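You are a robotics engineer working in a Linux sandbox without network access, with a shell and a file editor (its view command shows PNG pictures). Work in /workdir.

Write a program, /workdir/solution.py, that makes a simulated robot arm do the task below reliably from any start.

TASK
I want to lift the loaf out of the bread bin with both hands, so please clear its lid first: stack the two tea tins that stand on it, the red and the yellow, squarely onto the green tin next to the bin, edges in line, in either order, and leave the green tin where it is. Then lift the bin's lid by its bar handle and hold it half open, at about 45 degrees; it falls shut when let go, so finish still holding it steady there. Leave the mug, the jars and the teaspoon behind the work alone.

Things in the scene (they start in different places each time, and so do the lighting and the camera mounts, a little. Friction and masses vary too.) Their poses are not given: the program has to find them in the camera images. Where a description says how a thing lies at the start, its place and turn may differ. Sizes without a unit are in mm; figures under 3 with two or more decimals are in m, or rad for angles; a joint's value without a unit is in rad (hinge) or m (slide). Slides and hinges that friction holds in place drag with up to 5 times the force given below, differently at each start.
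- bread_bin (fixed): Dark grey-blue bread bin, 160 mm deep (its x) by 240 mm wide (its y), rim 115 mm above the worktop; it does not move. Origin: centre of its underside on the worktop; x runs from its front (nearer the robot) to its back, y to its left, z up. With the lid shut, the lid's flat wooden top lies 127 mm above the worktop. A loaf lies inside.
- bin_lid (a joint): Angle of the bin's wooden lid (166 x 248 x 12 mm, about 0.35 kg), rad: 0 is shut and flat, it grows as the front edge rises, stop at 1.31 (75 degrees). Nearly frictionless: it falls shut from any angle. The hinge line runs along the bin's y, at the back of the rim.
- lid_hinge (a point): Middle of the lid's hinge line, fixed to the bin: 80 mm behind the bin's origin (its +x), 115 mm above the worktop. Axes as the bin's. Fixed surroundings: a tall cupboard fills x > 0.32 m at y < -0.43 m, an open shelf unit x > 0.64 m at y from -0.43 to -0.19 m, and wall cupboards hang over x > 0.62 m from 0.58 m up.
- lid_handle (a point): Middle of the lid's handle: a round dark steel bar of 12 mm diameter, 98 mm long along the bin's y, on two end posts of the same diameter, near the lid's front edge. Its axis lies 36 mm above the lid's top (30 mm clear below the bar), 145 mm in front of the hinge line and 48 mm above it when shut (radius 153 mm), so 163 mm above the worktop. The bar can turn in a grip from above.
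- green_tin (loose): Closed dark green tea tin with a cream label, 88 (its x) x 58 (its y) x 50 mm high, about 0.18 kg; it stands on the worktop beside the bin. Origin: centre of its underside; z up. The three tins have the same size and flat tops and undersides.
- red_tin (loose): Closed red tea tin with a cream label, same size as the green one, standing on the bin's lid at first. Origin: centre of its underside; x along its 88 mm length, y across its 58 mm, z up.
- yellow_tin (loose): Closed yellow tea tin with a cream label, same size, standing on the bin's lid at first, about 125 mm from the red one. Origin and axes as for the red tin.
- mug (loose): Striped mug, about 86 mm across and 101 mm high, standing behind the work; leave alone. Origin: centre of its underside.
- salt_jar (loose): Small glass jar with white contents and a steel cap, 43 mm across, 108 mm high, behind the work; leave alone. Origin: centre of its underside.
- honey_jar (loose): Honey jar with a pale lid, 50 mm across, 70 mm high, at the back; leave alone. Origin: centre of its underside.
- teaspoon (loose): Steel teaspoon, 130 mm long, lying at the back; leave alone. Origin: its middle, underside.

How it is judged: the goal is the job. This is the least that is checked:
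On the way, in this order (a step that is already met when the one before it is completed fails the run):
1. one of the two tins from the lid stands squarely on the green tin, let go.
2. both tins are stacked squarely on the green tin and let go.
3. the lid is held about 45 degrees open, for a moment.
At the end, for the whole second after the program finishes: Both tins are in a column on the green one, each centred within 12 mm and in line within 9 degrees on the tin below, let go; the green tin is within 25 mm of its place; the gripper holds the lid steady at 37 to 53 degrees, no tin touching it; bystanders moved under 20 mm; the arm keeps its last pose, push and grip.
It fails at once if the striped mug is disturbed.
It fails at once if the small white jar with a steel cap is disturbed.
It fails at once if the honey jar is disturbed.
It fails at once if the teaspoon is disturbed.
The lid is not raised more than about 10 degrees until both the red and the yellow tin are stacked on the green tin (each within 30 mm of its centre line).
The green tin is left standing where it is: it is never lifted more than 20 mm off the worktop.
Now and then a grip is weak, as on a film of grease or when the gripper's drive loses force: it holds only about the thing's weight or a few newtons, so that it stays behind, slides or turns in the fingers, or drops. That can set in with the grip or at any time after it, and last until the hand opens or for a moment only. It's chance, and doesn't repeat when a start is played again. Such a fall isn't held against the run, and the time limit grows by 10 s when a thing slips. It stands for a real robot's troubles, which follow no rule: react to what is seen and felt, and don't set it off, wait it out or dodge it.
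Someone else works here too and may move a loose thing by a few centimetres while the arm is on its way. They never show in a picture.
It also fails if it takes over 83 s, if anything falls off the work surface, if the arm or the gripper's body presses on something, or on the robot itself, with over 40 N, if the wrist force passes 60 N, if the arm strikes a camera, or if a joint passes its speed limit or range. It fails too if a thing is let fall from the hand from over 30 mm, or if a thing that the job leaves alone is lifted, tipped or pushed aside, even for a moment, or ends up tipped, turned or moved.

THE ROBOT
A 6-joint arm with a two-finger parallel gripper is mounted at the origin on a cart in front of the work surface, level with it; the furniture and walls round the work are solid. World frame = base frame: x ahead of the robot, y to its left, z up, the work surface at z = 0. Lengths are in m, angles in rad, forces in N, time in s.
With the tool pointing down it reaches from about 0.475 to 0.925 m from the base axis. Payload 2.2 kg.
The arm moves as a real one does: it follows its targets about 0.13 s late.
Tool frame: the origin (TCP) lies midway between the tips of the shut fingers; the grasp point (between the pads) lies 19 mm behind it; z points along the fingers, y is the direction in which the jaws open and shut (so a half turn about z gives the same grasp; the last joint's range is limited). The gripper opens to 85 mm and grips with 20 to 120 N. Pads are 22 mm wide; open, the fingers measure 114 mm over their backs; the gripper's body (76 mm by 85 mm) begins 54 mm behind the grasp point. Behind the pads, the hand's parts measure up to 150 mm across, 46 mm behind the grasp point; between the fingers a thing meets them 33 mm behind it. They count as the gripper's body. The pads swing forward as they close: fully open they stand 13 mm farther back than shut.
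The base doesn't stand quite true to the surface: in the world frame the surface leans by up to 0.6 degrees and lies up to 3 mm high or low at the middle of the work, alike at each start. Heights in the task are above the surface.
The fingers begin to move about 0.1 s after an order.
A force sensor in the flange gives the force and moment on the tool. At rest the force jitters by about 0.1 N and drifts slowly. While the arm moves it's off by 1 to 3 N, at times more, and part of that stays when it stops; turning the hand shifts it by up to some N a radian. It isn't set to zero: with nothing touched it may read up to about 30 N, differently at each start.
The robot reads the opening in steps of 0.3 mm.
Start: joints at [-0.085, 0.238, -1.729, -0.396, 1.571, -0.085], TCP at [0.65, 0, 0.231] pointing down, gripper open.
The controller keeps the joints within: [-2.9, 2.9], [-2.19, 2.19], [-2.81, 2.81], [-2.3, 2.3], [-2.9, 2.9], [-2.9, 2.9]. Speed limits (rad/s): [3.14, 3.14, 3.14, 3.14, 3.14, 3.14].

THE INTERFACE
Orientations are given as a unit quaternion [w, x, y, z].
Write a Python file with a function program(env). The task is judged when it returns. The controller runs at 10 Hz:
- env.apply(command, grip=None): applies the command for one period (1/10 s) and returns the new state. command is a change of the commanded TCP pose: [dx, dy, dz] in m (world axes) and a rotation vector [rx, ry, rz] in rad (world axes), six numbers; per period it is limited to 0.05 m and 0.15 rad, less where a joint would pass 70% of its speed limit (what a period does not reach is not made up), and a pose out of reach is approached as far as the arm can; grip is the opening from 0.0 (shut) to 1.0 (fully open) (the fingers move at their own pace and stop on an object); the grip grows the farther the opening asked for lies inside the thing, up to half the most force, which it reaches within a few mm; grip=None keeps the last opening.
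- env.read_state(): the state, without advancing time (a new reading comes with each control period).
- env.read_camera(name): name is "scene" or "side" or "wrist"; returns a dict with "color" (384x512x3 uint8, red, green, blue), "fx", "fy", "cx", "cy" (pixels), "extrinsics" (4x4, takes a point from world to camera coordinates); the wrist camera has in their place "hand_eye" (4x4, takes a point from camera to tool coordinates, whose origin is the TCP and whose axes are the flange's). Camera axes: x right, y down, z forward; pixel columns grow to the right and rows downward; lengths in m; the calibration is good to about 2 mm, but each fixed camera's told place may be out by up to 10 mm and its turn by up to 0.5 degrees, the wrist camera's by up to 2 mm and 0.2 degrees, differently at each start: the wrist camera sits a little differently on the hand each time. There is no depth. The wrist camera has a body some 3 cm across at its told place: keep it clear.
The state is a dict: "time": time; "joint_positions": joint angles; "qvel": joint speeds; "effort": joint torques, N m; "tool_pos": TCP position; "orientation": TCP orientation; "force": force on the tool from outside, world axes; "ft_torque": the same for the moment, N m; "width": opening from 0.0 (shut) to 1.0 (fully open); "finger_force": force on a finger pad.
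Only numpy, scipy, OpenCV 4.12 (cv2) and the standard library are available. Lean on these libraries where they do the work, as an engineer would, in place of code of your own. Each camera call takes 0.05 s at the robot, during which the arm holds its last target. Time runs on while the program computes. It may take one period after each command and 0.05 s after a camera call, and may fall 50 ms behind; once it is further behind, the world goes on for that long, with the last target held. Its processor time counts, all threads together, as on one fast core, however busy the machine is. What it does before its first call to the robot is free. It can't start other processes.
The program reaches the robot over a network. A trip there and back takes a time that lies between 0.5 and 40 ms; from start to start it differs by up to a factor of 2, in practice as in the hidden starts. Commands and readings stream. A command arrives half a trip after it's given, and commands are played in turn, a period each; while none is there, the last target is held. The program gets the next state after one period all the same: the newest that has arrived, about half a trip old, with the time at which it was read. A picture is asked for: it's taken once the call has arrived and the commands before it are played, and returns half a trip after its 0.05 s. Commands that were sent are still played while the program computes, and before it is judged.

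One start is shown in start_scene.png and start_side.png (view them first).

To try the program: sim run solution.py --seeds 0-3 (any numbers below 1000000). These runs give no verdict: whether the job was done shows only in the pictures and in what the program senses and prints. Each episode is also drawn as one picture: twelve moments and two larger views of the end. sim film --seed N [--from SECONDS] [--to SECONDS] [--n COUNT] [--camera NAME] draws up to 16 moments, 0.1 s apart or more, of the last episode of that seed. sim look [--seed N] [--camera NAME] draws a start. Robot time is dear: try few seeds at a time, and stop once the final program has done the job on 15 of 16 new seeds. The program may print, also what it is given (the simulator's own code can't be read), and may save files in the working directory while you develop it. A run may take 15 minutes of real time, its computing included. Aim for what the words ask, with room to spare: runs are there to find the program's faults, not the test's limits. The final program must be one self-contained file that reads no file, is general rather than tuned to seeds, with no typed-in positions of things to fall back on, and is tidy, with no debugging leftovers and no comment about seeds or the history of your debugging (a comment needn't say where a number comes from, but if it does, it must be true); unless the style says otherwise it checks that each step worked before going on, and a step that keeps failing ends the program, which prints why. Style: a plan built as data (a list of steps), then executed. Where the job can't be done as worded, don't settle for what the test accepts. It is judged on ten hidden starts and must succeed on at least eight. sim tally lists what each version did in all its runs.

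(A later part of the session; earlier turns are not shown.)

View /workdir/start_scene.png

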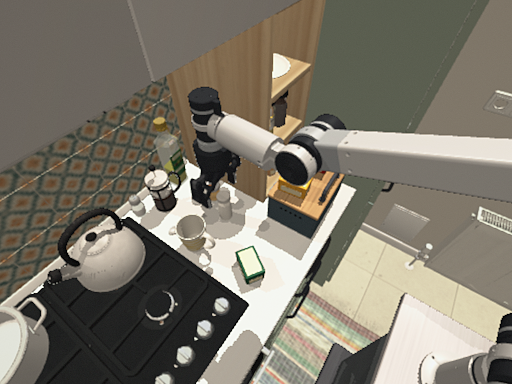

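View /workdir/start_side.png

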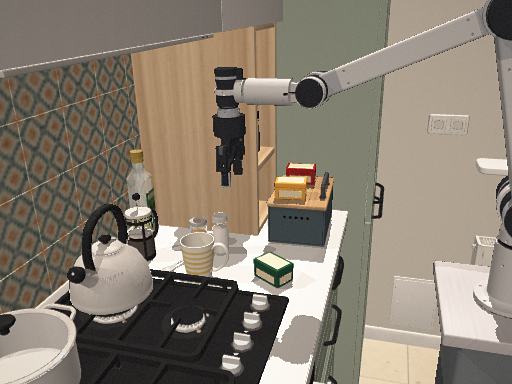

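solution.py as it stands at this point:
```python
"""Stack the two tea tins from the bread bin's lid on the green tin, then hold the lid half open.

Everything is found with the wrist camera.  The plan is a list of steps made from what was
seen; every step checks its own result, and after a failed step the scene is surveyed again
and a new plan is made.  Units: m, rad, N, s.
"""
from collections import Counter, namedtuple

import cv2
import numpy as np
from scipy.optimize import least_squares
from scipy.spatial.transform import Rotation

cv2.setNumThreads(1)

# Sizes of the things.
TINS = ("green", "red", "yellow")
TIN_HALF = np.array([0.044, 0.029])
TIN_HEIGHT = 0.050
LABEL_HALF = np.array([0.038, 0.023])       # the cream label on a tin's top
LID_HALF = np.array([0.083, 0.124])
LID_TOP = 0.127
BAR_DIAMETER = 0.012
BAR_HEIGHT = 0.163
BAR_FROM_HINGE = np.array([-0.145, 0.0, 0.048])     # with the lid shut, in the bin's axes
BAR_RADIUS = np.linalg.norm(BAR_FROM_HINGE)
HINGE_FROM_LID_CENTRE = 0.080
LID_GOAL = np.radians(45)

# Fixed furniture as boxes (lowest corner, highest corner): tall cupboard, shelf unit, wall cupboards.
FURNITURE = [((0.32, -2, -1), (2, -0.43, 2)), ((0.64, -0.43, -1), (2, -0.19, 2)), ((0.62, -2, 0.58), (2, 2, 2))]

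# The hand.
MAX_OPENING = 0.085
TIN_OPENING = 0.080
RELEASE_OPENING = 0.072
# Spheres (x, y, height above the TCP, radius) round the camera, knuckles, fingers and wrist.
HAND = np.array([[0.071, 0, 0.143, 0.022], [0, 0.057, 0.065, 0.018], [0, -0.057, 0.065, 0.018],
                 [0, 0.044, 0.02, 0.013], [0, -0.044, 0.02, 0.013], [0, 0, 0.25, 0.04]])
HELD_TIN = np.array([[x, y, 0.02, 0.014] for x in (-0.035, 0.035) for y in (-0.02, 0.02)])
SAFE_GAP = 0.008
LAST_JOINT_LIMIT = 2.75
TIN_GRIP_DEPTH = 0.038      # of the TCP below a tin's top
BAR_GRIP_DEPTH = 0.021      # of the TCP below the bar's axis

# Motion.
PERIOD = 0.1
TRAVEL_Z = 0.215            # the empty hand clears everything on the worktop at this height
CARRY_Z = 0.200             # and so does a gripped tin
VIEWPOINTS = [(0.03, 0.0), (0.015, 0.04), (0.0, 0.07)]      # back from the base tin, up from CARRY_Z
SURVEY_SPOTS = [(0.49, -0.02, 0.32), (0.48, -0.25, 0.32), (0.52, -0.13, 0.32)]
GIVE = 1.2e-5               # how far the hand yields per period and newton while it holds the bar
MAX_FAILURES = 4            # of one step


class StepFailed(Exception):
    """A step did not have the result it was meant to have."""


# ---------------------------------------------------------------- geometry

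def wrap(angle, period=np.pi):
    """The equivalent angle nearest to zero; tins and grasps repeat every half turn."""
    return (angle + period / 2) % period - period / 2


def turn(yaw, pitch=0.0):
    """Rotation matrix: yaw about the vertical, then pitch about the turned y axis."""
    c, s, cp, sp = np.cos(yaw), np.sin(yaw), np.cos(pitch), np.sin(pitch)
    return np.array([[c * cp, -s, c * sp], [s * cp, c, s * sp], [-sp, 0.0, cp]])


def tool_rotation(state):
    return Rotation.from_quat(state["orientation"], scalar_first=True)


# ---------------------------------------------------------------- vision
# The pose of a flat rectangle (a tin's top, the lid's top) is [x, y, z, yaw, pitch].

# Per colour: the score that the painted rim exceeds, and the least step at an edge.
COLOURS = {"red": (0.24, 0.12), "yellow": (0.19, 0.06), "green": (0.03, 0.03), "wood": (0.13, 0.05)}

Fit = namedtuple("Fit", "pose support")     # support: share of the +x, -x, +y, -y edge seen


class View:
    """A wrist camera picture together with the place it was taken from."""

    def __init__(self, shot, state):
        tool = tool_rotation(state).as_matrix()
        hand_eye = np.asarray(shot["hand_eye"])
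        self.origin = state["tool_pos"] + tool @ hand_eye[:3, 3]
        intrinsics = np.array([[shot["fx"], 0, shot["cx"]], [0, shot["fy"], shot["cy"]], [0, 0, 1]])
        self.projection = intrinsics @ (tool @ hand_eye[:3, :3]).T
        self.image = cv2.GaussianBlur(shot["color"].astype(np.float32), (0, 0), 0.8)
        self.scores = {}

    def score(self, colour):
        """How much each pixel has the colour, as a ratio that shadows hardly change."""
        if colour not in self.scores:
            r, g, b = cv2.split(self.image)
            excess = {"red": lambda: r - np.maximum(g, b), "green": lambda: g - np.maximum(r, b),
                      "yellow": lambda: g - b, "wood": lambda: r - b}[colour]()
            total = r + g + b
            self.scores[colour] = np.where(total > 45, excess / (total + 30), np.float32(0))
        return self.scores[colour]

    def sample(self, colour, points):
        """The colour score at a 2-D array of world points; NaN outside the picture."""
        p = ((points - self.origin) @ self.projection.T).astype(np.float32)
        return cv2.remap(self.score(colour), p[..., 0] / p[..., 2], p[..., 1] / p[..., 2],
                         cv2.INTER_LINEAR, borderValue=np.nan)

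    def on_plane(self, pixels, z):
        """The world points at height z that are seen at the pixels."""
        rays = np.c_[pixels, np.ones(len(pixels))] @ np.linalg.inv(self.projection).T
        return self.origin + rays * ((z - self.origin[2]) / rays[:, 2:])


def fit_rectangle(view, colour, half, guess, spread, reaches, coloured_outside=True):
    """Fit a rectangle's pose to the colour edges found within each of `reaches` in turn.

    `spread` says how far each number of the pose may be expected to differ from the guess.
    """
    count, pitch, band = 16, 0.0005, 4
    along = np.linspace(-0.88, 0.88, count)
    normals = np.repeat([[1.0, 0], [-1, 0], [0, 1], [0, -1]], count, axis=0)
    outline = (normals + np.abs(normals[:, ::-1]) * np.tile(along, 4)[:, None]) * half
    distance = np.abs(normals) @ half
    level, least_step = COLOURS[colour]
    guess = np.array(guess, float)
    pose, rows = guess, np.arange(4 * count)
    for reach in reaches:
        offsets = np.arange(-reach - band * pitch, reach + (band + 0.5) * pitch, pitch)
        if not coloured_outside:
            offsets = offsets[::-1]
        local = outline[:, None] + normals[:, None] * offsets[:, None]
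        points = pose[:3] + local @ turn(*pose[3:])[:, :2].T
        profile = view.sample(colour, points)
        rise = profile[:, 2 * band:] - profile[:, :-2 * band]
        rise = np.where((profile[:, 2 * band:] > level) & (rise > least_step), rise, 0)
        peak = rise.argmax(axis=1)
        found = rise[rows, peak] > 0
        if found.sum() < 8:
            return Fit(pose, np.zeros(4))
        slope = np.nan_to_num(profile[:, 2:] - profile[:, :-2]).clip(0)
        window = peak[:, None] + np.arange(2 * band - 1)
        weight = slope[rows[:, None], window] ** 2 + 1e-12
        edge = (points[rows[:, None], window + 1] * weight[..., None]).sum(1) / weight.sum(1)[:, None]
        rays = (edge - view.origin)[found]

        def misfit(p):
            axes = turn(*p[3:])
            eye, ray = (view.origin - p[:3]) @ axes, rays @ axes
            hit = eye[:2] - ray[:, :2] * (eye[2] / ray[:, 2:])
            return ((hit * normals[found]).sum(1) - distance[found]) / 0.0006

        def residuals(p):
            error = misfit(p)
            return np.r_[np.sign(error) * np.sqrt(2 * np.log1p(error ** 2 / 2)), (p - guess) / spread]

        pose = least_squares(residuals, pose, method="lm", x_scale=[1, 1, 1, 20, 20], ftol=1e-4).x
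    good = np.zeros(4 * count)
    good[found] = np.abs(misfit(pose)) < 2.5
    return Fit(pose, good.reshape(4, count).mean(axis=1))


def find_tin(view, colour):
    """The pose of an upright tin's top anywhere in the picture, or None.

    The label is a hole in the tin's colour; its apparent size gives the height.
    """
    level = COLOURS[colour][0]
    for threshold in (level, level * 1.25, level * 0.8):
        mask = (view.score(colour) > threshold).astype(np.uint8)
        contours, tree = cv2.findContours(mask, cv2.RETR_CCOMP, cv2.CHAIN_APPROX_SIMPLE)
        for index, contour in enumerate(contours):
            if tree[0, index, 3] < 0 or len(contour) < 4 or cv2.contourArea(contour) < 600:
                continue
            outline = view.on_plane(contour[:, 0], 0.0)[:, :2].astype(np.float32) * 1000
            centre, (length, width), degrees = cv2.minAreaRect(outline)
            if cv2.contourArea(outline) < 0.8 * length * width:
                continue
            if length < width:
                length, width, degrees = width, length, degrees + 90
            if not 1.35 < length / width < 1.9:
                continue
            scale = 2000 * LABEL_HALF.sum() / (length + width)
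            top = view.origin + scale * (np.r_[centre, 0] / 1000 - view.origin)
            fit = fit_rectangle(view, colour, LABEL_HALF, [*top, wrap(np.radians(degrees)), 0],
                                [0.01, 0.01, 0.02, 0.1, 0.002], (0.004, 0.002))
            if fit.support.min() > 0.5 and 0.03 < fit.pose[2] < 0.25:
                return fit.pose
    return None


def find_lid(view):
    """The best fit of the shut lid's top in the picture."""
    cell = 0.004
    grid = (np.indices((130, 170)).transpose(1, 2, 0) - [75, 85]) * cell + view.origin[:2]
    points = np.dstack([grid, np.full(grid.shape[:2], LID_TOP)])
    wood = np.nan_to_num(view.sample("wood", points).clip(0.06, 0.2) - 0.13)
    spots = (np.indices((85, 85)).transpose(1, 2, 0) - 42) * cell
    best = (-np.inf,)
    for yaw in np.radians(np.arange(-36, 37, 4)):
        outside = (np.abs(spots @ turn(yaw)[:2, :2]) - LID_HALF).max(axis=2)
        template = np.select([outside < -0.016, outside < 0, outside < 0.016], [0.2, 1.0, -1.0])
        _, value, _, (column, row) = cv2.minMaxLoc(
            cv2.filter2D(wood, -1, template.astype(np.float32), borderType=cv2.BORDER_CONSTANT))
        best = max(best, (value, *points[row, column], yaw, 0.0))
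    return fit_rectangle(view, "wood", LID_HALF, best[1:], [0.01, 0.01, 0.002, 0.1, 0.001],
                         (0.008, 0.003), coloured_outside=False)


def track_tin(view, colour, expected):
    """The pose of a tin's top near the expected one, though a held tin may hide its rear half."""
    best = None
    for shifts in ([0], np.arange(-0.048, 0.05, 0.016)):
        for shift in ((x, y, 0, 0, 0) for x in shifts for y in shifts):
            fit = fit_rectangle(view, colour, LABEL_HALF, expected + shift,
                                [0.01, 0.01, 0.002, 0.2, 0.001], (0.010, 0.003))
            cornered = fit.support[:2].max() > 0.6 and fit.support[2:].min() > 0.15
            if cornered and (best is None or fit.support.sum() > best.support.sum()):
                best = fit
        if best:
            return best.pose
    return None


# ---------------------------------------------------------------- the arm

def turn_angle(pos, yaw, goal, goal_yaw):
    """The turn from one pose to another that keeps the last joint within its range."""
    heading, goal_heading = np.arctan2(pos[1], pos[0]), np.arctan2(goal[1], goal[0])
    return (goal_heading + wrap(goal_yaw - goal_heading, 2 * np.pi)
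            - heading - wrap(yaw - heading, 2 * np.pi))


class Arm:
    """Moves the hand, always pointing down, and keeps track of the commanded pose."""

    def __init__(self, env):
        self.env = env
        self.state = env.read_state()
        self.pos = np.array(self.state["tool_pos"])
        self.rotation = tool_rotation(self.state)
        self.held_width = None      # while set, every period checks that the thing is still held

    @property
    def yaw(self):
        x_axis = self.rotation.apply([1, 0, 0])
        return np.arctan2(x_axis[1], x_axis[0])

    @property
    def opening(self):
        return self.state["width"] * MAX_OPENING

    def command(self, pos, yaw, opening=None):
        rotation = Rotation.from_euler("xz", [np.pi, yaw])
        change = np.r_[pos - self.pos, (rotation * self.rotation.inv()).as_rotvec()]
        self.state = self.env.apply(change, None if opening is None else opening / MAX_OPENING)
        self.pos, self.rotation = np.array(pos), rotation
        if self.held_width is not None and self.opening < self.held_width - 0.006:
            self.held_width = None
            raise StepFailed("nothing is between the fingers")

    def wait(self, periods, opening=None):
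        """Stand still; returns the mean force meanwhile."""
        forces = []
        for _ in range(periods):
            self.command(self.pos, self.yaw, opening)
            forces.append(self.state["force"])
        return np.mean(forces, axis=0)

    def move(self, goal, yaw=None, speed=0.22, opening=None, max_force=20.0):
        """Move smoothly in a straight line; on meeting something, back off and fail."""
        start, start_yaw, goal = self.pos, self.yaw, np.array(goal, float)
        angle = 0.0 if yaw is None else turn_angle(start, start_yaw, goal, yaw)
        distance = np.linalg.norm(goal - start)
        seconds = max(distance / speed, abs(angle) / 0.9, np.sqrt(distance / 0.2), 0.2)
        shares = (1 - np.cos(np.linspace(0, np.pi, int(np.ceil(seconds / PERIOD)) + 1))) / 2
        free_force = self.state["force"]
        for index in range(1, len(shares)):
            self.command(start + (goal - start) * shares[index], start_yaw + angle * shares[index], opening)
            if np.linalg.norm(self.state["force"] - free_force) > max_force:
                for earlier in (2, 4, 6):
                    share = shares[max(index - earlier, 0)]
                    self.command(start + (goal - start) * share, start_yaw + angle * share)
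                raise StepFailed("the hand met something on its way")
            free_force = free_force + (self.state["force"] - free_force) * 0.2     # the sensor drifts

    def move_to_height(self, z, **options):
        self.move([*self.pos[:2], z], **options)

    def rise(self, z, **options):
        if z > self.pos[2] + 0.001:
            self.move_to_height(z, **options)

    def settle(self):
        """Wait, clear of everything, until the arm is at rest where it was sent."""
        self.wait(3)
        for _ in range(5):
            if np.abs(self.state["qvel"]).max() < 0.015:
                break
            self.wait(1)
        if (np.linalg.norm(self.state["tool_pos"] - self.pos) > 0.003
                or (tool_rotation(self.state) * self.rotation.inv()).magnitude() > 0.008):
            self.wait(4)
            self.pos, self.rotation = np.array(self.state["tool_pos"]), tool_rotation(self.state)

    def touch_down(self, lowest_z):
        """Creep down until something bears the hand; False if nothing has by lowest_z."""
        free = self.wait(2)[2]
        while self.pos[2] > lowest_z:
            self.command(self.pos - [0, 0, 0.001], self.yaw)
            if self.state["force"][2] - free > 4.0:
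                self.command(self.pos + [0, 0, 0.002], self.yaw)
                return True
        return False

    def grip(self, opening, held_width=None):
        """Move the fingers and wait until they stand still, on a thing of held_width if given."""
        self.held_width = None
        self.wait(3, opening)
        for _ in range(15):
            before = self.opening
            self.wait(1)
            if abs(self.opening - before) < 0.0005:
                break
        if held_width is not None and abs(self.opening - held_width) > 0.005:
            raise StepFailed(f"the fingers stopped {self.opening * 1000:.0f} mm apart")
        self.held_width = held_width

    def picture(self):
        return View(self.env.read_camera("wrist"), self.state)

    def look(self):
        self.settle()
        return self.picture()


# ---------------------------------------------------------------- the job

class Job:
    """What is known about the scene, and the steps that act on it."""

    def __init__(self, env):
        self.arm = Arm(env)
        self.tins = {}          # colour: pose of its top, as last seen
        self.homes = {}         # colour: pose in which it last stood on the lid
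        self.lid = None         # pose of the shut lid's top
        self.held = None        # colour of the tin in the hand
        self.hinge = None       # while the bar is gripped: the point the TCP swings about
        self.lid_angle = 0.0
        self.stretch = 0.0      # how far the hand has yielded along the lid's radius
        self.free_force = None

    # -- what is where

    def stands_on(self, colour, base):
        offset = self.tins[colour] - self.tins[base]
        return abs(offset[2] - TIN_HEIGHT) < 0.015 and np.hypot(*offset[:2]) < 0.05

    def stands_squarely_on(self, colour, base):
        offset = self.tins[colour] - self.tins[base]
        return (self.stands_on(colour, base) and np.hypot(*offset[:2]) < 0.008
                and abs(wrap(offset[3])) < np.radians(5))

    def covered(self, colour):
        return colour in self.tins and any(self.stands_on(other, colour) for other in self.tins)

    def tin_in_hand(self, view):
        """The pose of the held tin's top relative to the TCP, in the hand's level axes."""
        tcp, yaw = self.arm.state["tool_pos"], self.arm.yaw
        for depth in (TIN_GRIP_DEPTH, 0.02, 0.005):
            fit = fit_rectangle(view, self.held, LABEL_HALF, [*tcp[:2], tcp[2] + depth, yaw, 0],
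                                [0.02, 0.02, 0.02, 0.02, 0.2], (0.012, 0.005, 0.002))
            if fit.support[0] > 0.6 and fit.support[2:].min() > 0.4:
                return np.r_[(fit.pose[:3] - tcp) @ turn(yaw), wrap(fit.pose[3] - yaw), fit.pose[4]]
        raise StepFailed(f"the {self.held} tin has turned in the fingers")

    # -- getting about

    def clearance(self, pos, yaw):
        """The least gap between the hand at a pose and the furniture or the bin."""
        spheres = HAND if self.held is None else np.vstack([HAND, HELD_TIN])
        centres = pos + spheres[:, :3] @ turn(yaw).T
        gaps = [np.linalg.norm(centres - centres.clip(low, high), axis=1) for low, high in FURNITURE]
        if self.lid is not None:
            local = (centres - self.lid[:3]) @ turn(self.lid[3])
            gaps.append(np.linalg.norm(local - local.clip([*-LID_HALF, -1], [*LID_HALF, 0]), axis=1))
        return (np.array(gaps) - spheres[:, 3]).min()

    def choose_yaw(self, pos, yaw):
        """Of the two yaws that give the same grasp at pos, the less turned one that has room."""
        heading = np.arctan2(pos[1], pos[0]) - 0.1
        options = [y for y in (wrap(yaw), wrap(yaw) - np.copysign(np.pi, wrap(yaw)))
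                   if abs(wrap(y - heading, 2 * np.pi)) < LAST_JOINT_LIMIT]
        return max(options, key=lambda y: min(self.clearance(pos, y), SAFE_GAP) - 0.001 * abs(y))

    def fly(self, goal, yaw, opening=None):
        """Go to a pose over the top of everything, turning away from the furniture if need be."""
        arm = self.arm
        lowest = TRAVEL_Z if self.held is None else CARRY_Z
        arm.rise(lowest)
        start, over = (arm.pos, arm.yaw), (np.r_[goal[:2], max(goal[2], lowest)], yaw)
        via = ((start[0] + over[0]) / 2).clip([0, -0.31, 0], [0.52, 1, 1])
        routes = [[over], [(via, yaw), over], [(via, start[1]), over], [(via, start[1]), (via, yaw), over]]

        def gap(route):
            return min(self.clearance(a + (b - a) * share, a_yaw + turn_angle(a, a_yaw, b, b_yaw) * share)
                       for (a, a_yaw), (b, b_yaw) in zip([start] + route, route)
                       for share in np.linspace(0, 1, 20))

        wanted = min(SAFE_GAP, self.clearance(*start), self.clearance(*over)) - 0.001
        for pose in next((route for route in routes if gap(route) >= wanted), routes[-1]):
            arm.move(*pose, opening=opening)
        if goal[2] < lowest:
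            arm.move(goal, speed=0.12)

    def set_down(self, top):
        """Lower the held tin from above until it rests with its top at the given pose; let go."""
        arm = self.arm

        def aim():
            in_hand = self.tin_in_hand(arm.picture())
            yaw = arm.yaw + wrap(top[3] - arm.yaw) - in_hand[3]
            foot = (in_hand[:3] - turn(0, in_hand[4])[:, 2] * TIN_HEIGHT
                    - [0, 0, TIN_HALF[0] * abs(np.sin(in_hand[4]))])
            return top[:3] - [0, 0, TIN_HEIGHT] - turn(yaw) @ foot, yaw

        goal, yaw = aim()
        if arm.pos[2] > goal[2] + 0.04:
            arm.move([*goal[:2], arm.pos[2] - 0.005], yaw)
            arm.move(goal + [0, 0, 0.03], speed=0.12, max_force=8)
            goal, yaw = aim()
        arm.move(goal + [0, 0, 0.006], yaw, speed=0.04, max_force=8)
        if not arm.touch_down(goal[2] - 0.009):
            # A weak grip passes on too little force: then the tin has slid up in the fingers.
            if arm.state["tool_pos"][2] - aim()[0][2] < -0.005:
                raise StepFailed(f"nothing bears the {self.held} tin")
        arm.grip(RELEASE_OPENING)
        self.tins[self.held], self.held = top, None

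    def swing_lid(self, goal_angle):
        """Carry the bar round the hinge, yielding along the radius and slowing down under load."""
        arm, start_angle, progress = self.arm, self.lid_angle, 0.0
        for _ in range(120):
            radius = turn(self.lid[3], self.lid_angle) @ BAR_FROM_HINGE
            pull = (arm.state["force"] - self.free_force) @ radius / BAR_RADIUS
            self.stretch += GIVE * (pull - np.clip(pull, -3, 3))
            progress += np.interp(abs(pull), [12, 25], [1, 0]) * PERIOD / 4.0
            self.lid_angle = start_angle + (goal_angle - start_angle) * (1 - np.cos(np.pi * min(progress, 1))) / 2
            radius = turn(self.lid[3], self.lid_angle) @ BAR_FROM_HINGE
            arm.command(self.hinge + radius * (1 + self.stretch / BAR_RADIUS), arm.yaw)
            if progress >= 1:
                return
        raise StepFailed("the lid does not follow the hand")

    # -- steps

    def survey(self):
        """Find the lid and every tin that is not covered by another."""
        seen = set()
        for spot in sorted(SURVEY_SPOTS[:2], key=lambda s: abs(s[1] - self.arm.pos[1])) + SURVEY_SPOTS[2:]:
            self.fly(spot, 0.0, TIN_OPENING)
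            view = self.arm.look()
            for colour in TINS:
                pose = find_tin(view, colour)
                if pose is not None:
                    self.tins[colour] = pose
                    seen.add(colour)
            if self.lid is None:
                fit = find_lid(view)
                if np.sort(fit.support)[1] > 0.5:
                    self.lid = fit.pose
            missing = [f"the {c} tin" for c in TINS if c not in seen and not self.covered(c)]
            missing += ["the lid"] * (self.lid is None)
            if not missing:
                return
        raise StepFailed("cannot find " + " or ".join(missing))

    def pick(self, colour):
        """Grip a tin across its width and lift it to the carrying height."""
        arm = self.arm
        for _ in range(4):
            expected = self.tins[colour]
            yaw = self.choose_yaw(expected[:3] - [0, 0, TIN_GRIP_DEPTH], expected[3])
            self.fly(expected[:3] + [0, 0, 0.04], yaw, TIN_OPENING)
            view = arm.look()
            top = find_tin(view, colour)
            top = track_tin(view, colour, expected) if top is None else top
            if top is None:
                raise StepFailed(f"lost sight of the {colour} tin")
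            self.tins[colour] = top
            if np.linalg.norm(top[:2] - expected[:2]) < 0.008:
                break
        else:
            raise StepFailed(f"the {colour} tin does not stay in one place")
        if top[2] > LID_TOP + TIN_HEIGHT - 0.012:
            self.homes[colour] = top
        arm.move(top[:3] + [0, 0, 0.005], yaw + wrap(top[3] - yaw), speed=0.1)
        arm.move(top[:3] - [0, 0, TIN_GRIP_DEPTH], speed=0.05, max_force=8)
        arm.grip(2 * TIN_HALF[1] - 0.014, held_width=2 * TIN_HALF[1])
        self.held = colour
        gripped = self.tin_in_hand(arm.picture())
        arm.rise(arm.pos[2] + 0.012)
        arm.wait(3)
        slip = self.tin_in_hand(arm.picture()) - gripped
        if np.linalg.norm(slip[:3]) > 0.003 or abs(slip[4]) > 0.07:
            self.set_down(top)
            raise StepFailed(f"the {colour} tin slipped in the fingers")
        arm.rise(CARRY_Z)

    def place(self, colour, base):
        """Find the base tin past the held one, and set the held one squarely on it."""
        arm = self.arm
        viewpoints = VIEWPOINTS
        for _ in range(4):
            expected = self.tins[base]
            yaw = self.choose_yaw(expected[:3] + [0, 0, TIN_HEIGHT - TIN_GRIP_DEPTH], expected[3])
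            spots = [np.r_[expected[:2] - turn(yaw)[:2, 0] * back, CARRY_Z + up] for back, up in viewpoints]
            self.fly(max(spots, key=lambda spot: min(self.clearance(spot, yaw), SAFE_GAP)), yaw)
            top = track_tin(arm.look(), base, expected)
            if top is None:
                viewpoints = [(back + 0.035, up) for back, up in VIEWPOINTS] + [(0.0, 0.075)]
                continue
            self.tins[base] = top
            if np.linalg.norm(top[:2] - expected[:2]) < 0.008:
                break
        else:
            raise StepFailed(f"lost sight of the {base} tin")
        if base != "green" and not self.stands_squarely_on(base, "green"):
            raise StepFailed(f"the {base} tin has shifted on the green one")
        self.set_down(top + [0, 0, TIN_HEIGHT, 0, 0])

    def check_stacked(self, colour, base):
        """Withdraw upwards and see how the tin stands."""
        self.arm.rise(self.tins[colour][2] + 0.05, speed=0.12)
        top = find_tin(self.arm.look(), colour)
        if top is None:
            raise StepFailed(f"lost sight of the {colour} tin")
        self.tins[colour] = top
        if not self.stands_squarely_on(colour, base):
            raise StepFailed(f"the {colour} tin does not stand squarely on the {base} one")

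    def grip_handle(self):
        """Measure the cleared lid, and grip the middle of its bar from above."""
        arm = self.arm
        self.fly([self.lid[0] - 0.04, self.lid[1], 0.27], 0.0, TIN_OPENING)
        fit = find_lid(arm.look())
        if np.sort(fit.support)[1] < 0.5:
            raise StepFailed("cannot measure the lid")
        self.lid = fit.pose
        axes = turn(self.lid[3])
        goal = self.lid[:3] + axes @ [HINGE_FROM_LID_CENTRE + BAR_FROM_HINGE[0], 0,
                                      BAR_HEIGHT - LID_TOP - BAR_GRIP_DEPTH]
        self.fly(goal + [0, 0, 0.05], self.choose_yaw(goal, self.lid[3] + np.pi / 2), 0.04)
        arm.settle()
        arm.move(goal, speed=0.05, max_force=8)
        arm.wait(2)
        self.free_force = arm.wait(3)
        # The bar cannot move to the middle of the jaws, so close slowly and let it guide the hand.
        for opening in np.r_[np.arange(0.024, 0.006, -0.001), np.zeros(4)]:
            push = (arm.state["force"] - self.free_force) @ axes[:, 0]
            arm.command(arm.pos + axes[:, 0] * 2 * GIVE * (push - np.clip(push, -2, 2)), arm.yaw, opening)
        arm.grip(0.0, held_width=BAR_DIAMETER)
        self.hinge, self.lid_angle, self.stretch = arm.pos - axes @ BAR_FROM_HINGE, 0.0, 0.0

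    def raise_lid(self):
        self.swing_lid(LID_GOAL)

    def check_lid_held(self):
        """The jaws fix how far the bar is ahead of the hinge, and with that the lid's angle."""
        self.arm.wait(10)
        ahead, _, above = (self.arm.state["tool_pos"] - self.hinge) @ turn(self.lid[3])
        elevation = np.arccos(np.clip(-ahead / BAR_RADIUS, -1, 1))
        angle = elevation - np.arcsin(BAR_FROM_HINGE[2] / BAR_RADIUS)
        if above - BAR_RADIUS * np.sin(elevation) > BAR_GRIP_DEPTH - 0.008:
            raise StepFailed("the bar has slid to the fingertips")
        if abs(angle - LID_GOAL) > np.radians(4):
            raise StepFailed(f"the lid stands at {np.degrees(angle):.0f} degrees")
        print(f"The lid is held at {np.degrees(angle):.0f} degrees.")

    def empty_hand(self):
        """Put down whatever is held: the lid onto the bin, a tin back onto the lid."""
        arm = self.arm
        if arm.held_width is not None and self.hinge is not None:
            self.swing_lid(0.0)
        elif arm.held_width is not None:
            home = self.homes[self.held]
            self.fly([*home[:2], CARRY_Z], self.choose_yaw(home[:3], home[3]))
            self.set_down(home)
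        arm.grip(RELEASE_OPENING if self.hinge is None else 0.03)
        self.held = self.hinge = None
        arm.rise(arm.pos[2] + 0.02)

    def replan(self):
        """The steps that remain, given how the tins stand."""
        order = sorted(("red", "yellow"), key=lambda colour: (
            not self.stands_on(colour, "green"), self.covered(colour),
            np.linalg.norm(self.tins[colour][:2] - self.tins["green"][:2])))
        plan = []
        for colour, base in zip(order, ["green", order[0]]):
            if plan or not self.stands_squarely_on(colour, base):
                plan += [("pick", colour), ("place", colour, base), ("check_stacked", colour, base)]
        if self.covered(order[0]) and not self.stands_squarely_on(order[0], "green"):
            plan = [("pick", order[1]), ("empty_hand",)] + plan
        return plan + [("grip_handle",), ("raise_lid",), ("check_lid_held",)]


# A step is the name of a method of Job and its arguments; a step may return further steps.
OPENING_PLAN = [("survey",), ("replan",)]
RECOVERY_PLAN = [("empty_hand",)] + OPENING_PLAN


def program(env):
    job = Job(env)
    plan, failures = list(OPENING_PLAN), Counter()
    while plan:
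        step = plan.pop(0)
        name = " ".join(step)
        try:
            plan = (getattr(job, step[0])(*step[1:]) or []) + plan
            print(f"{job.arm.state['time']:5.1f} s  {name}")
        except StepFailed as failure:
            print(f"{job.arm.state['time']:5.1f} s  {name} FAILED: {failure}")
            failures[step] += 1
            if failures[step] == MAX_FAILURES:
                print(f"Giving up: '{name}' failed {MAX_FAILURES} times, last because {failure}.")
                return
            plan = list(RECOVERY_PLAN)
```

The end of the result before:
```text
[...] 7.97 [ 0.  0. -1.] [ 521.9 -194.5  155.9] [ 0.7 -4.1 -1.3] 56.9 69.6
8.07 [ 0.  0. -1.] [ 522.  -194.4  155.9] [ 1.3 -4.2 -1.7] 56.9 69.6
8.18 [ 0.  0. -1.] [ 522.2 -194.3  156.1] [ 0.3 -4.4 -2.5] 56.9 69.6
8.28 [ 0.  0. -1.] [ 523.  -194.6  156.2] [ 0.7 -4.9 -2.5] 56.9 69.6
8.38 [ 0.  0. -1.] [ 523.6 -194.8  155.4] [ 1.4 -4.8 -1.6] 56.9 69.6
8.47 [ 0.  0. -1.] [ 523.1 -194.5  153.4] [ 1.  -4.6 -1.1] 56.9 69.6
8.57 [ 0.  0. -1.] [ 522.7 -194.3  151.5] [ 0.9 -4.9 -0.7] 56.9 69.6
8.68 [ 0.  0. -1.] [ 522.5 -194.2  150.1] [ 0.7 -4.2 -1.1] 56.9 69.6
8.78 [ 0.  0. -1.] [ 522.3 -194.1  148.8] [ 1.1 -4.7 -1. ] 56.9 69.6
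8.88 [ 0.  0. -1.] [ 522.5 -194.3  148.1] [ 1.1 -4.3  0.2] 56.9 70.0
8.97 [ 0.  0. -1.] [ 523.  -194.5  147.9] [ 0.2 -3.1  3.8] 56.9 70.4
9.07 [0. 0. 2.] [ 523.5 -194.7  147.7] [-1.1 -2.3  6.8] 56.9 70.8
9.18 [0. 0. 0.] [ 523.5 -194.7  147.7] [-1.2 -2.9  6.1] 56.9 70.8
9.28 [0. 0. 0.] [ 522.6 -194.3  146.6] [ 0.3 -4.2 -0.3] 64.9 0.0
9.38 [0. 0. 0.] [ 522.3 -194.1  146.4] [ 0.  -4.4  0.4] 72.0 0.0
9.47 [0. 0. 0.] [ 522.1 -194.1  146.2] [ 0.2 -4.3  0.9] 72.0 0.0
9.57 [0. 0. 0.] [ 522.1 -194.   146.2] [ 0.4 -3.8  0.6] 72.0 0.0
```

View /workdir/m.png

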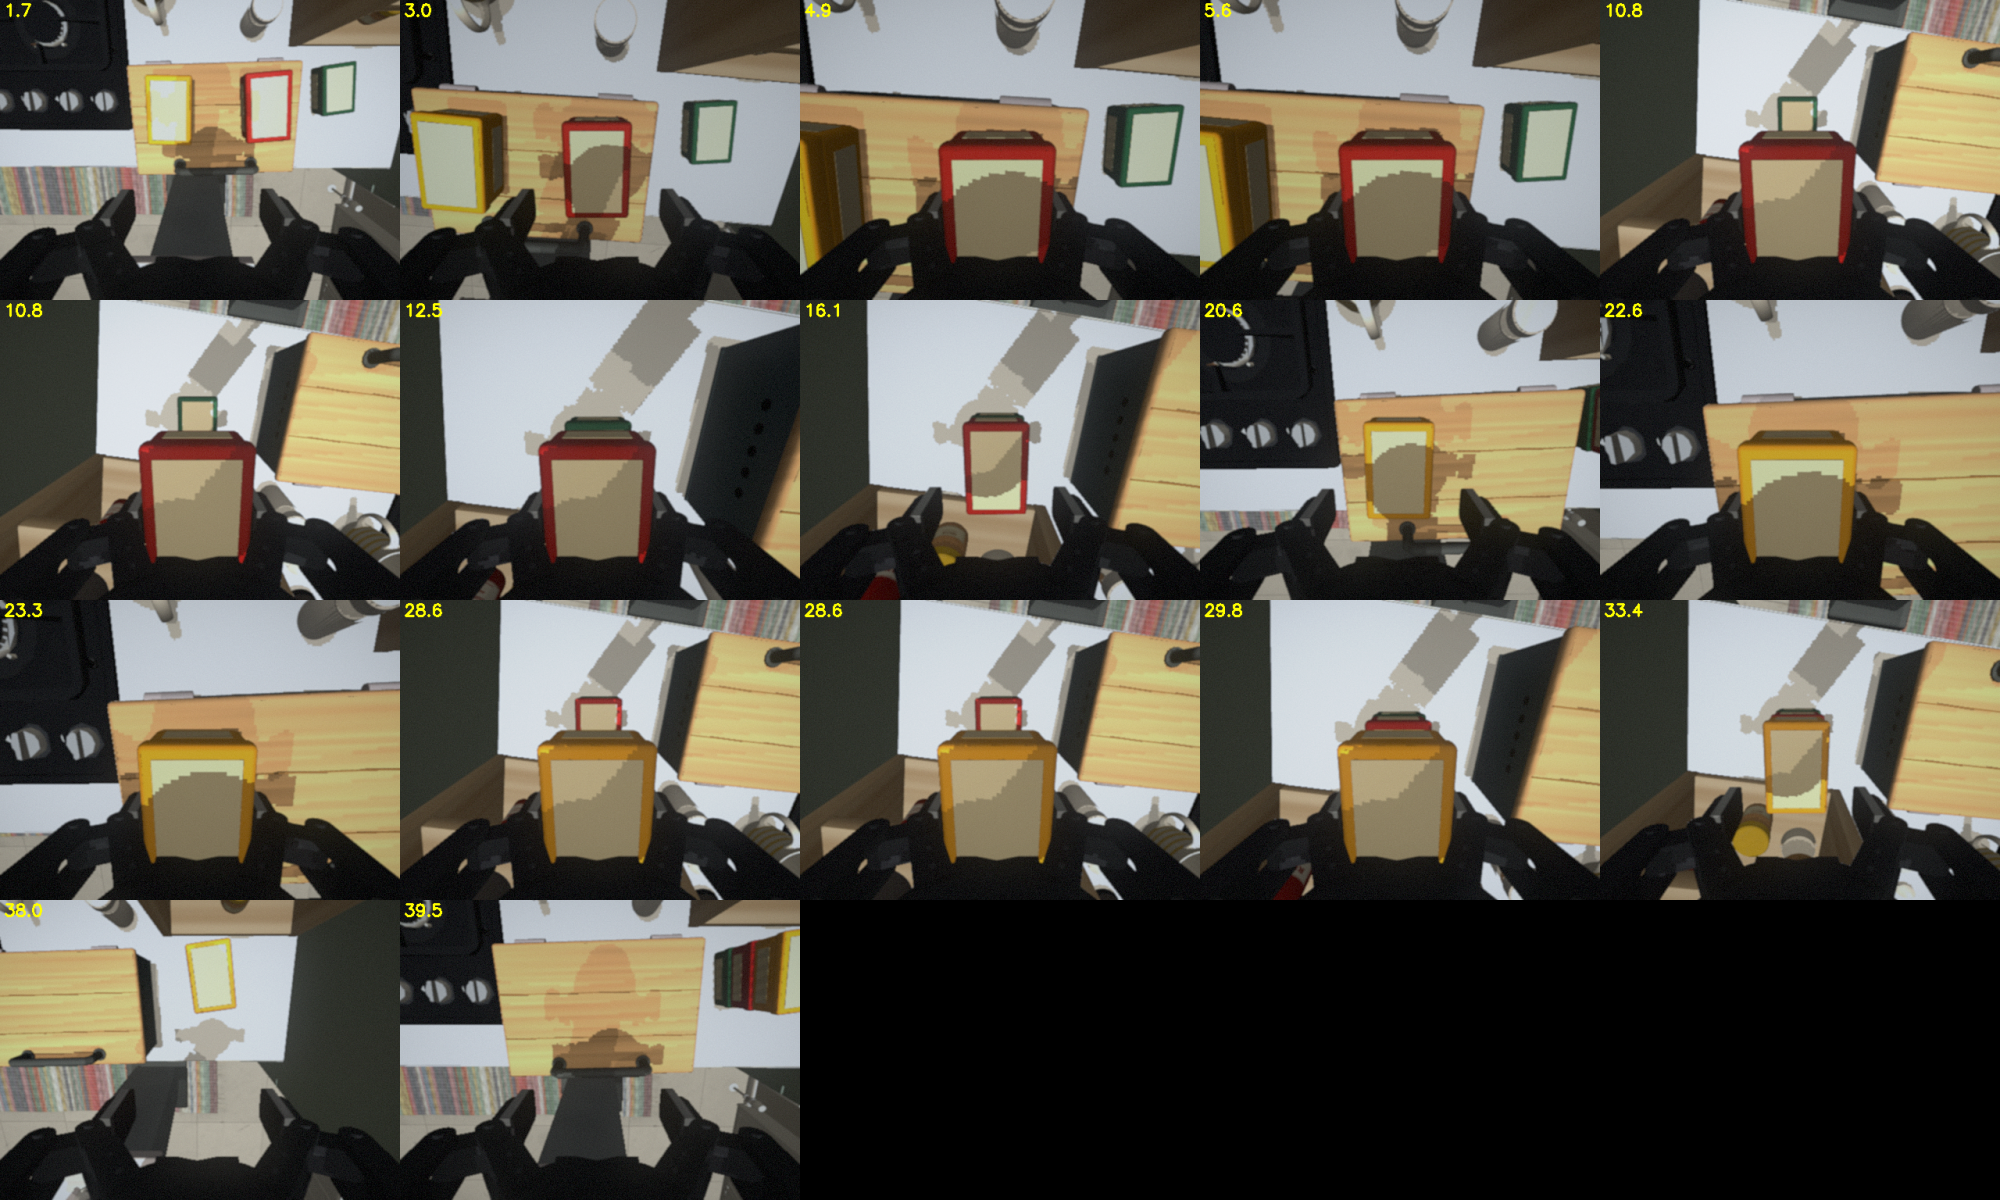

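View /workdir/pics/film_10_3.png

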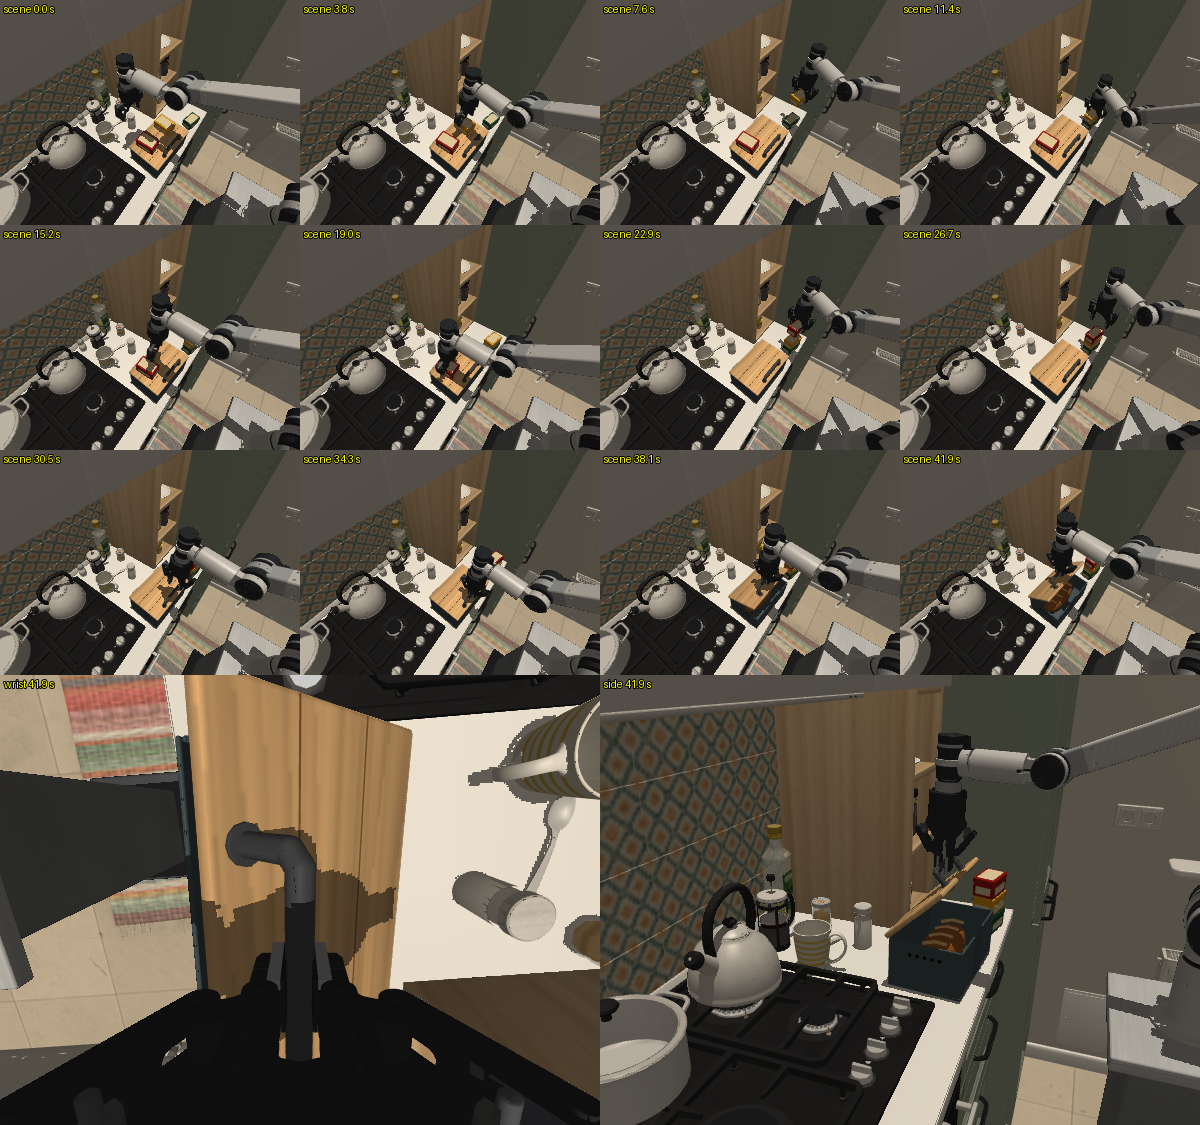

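```bash
cd /workdir; python3 - <<'E'
s=open('solution.py').read()
def rep(a,b):
    global s
    assert s.count(a)==1,(s.count(a),a)
    s=s.replace(a,b)
def between(a,b,new):
    global s
    i=s.index(a);j=s.index(b,i);s=s[:i]+new+s[j:]
rep('''    The label is a hole in the tin's colour; its apparent size gives the height.
''','''    The label is a hole in the tin's colour (once gaps left by glare are bridged); its apparent
    size gives the height.
''')
rep('''    for threshold in (level, level * 1.25, level * 0.8):
        mask = (view.score(colour) > threshold).astype(np.uint8)
''','''    for factor, bridge in product((1.0, 1.25, 0.8), (1, 7)):
        mask = (view.score(colour) > level * factor).astype(np.uint8)
        mask = cv2.dilate(mask, np.ones((bridge, bridge), np.uint8))
''')
rep('''            outline = view.on_plane(contour[:, 0], 0.0)[:, :2].astype(np.float32) * 1000
''','''            hole = cv2.drawContours(np.zeros_like(mask), [contour], 0, 1, cv2.FILLED)
            hole = cv2.dilate(hole, np.ones((bridge, bridge), np.uint8))
            pixels = cv2.findContours(hole, cv2.RETR_EXTERNAL, cv2.CHAIN_APPROX_SIMPLE)[0][0][:, 0]
            outline = view.on_plane(pixels, 0.0)[:, :2].astype(np.float32) * 1000
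''')
rep("namedtuple\n\nimport","namedtuple\nfrom itertools import product\n\nimport")
rep("for shift in ((x, y, 0, 0, 0) for x in shifts for y in shifts):","for x, y in product(shifts, shifts):")
rep("expected + shift,","expected + [x, y, 0, 0, 0],")
rep('''# ---------------------------------------------------------------- the arm
''','''def shows_front_rim(view, colour, top):
    """Whether the tin's end nearest the camera is still in place; a held tin may hide the rest."""
    axes = turn(top[3])
    end = top[:3] + axes[:, 0] * np.copysign(TIN_HALF[0] - 0.001, (view.origin - top[:3]) @ axes[:, 0])
    across = np.arange(-0.046, 0.047, 0.002)
    coloured = view.sample(colour, (end + across[:, None] * axes[:, 1])[None])[0] > COLOURS[colour][0]
    return coloured[np.abs(across) < 0.025].mean() > 0.7 and coloured[np.abs(across) > 0.035].mean() < 0.2


# ---------------------------------------------------------------- the arm
''')
rep('''        self.held_width = held_width

''','''        self.held_width = held_width

    def grip_is_firm(self):
        return self.state["finger_force"] > 20 and abs(self.opening - self.held_width) < 0.005

''')
between("    def tin_in_hand(","    # -- getting about",'''    def remember(self, colour, top):
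        self.tins[colour] = top
        if colour not in self.homes or abs(top[2] - TIN_HEIGHT - LID_TOP) < 0.012:
            self.homes[colour] = top

    def look_at(self, colour):
        """Measure the tin under the empty hand; returns how far it is from where it was expected."""
        view, expected = self.arm.look(), self.tins[colour]
        top = find_tin(view, colour)
        if top is None:
            top = track_tin(view, colour, expected)
        if top is None:
            raise StepFailed(f"lost sight of the {colour} tin")
        self.remember(colour, top)
        return np.linalg.norm(top[:2] - expected[:2])

    def tin_in_hand(self, view):
        """The pose of the held tin's top relative to the TCP, in the hand's level axes."""
        tcp, yaw = self.arm.state["tool_pos"], self.arm.yaw
        for pitch, depth in product((0, 0.35, -0.35), (TIN_GRIP_DEPTH, 0.02, 0.005)):
            fit = fit_rectangle(view, self.held, LABEL_HALF, [*tcp[:2], tcp[2] + depth, yaw, pitch],
                                [0.02, 0.02, 0.02, 0.02, 0.2], (0.012, 0.005, 0.002))
            if fit.support[0] > 0.6 and fit.support[2:].min() > 0.4:
                return np.r_[(fit.pose[:3] - tcp) @ turn(yaw), wrap(fit.pose[3] - yaw), fit.pose[4]]
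        raise StepFailed(f"cannot see how the {self.held} tin sits in the fingers")

''')
between("    def set_down(","    def swing_lid(",'''    def landing_pose(self, view, top):
        """The TCP pose at which the held tin touches down so as to rest with its top at `top`."""
        in_hand = self.tin_in_hand(view)
        yaw = self.arm.yaw + wrap(top[3] - self.arm.yaw) - in_hand[3]
        pitch = in_hand[4] if abs(in_hand[4]) > 0.05 else 0.0
        foot = in_hand[:3] - turn(0, pitch)[:, 2] * TIN_HEIGHT - [0, 0, TIN_HALF[0] * abs(np.sin(pitch))]
        return top[:3] - [0, 0, TIN_HEIGHT] - turn(yaw) @ foot, yaw

    def set_down(self, view, top):
        """Lower the held tin the last bit, until it rests with its top at `top`, and let go."""
        arm = self.arm
        goal, yaw = self.landing_pose(view, top)
        arm.move(goal + [0, 0, 0.005], yaw, speed=0.04, max_force=8)
        if not arm.touch_down(goal[2] - 0.009):
            # A weak grip passes on too little force: then the tin has slid up in the fingers.
            if arm.pos[2] < self.landing_pose(arm.picture(), top)[0][2] - 0.006:
                raise StepFailed(f"nothing bears the {self.held} tin")
        arm.grip(RELEASE_OPENING)
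        self.tins[self.held], self.held = top, None

''')
rep("                    self.tins[colour] = pose\n","                    self.remember(colour, pose)\n")
between("    def pick(","    def grip_handle(",'''    def pick(self, colour):
        """Grip a tin across its width, make sure it comes along, and lift it to carrying height."""
        arm = self.arm
        for _ in range(4):
            top = self.tins[colour]
            self.fly(top[:3] + [0, 0, 0.04], self.choose_yaw(top[:3] - [0, 0, TIN_GRIP_DEPTH], top[3]), TIN_OPENING)
            if self.look_at(colour) > 0.008:
                continue
            top = self.tins[colour]
            arm.move(top[:3], arm.yaw + wrap(top[3] - arm.yaw))
            if self.look_at(colour) < 0.005:
                break
        else:
            raise StepFailed(f"the {colour} tin does not stay in one place")
        arm.move(top[:3] - [0, 0, TIN_GRIP_DEPTH], speed=0.05, max_force=8)
        arm.grip(2 * TIN_HALF[1] - 0.014, held_width=2 * TIN_HALF[1])
        self.held = colour
        gripped = self.tin_in_hand(arm.picture())
        arm.rise(arm.pos[2] + 0.012)
        arm.wait(3)
        view = arm.picture()
        slip = self.tin_in_hand(view) - gripped
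        if np.linalg.norm(slip[:3]) > 0.003 or abs(slip[4]) > 0.07 or not arm.grip_is_firm():
            self.set_down(view, top)
            raise StepFailed(f"the grip on the {colour} tin is weak")
        arm.rise(CARRY_Z)

    def place(self, colour, base):
        """Find the base tin past the held one, and set the held one squarely on it."""
        arm = self.arm
        viewpoints, looked_twice = VIEWPOINTS, False
        for _ in range(5):
            expected = self.tins[base]
            yaw = self.choose_yaw(expected[:3] + [0, 0, TIN_HEIGHT - TIN_GRIP_DEPTH], expected[3])
            spots = [np.r_[expected[:2] - turn(yaw)[:2, 0] * back, CARRY_Z + up] for back, up in viewpoints]
            self.fly(max(spots, key=lambda spot: min(self.clearance(spot, yaw), SAFE_GAP)), yaw)
            view = arm.look()
            top = track_tin(view, base, expected)
            if top is None:
                viewpoints = [(back + 0.035, up) for back, up in VIEWPOINTS] + VIEWPOINTS[-1:]
                continue
            self.tins[base] = top
            if np.linalg.norm(top[:2] - expected[:2]) > 0.008:
                continue
            if base != "green" and not self.stands_squarely_on(base, "green"):
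                raise StepFailed(f"the {base} tin has shifted on the green one")
            stacked = top + [0, 0, TIN_HEIGHT, 0, 0]
            goal, yaw = self.landing_pose(view, stacked)
            arm.move([*goal[:2], arm.pos[2] - 0.005], yaw)
            arm.move(goal + [0, 0, 0.035], speed=0.12, max_force=8)
            arm.wait(2)
            view = arm.picture()
            if looked_twice or shows_front_rim(view, base, top):
                self.set_down(view, stacked)
                return
            looked_twice = True
        raise StepFailed(f"lost sight of the {base} tin")

    def check_stacked(self, colour, base):
        """Withdraw upwards and see how the tin stands."""
        self.arm.rise(self.tins[colour][2] + 0.05, speed=0.12)
        self.look_at(colour)
        if not self.stands_squarely_on(colour, base):
            raise StepFailed(f"the {colour} tin does not stand squarely on the {base} one")

''')
between("        for opening in np.r_[","        arm.grip(0.0, held",'''        opening = 0.018
        for _ in range(60):
            push = (arm.state["force"] - self.free_force) @ axes[:, 0]
            if abs(push) > 3:
                arm.command(arm.pos + axes[:, 0] * np.sign(push) * (0.0001 + GIVE * abs(push)), arm.yaw)
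            else:
                opening -= 0.0005
                arm.command(arm.pos, arm.yaw, opening)
            if opening < BAR_DIAMETER - 0.003:
                break
''')
rep('''        if above - BAR_RADIUS''','''        if not self.arm.grip_is_firm():
            raise StepFailed("the grip on the bar is weak")
        if above - BAR_RADIUS''')
between("    def empty_hand(","    def replan(",'''    def empty_hand(self):
        """Put down whatever is held: the lid onto the bin, a tin back onto the lid."""
        arm = self.arm
        if arm.held_width is not None and self.hinge is not None:
            # Not quite shut: a bar that has slid in the fingers comes down before the hand does.
            self.swing_lid(min(self.lid_angle, np.radians(7)))
        elif arm.held_width is not None:
            # By touch alone, as the tin may hang anyhow in the fingers.
            home = self.homes[self.held]
            self.fly([*home[:2], CARRY_Z + 0.02], self.choose_yaw(home[:3], home[3]))
            arm.move(home[:3] + [0, 0, 0.01], speed=0.04, max_force=8)
            arm.wait(2)
            arm.touch_down(home[2] - TIN_GRIP_DEPTH - 0.006)
        arm.grip(np.clip(arm.opening + 0.01, RELEASE_OPENING, MAX_OPENING))
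        self.held = self.hinge = None
        arm.rise(arm.pos[2] + 0.02)

''')
open('solution.py','w').write(s)
E
cat > dev/t3.py <<'E'
import sys,pickle,time,glob;sys.path.insert(0,'.')
from solution import *
np.set_printoptions(precision=4,suppress=True,linewidth=200)
rng=np.random.default_rng(0)
# displaced-base tracking and rim check, on recorded pictures
tot=ok=bad=0
for f in sorted(glob.glob('dev/run_*.pkl'))[2:]:
    sh,log=pickle.load(open(f,'rb'))
    V=[(View(c,s),s) for n,c,s in sh]
    known={}
    for k,(v,s) in enumerate(V):
        held=abs(s['width']*85-57)<3
        if not held:
            for c in TINS:
                p=find_tin(v,c)
                if p is not None: known[c]=p
        elif s['tool_pos'][2]>0.19 and abs(V[k-1][1]['time']-s['time'])>.3:
            for c,p in known.items():
                if p[2]<.12 and np.linalg.norm(p[:2]-s['tool_pos'][:2])<.05:
                    t=track_tin(v,c,p)
                    if t is None or any(q[2]<.12 and q[2]>p[2]+.02 for q in known.values()): continue
                    low=V[k+2][0]
                    sh_=[shows_front_rim(low,c,t+np.r_[turn(t[3])@[x,y,0],0,0]) for x,y in((0,0),(.015,0),(-.015,0),(0,.015),(.03,0),(-.03,0))]
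                    print(f,c,[int(x) for x in sh_])
                    for i in range(8):
                        a=rng.uniform(0,7);r=rng.uniform(.015,.05);e=t+[r*np.cos(a),r*np.sin(a),0,rng.uniform(-.3,.3),0]
                        t0=time.time();u=track_tin(v,c,e);tot+=1
                        if u is not None and np.linalg.norm(u[:2]-t[:2])<.003: ok+=1
                        else: print('  miss',u,t,e-t,time.time()-t0)
print(tot,ok)
sh,log=pickle.load(open('dev/run_20129529.pkl','rb'))
print([find_tin(View(c,s),'yellow') for n,c,s in sh if 33<s['time']<34])
E
python3 dev/t3.py
```

```text
dev/run_20117357.pkl green [1, 0, 0, 0, 0, 0]
dev/run_20117357.pkl yellow [1, 0, 0, 0, 0, 0]
dev/run_20120086.pkl green [1, 0, 0, 0, 0, 0]
dev/run_20120086.pkl red [1, 0, 0, 0, 0, 0]
dev/run_20122139.pkl green [1, 0, 0, 0, 0, 0]
dev/run_20122139.pkl red [1, 0, 0, 0, 0, 0]
dev/run_20129529.pkl green [1, 0, 0, 0, 0, 0]
dev/run_20129529.pkl red [1, 0, 0, 0, 0, 0]
dev/run_20152021.pkl green [1, 0, 0, 0, 0, 0]
dev/run_20152021.pkl red [1, 0, 0, 0, 0, 0]
dev/run_20168758.pkl green [0, 0, 0, 0, 0, 0]
dev/run_20168758.pkl yellow [1, 0, 0, 0, 0, 0]
96 96
[None]
```

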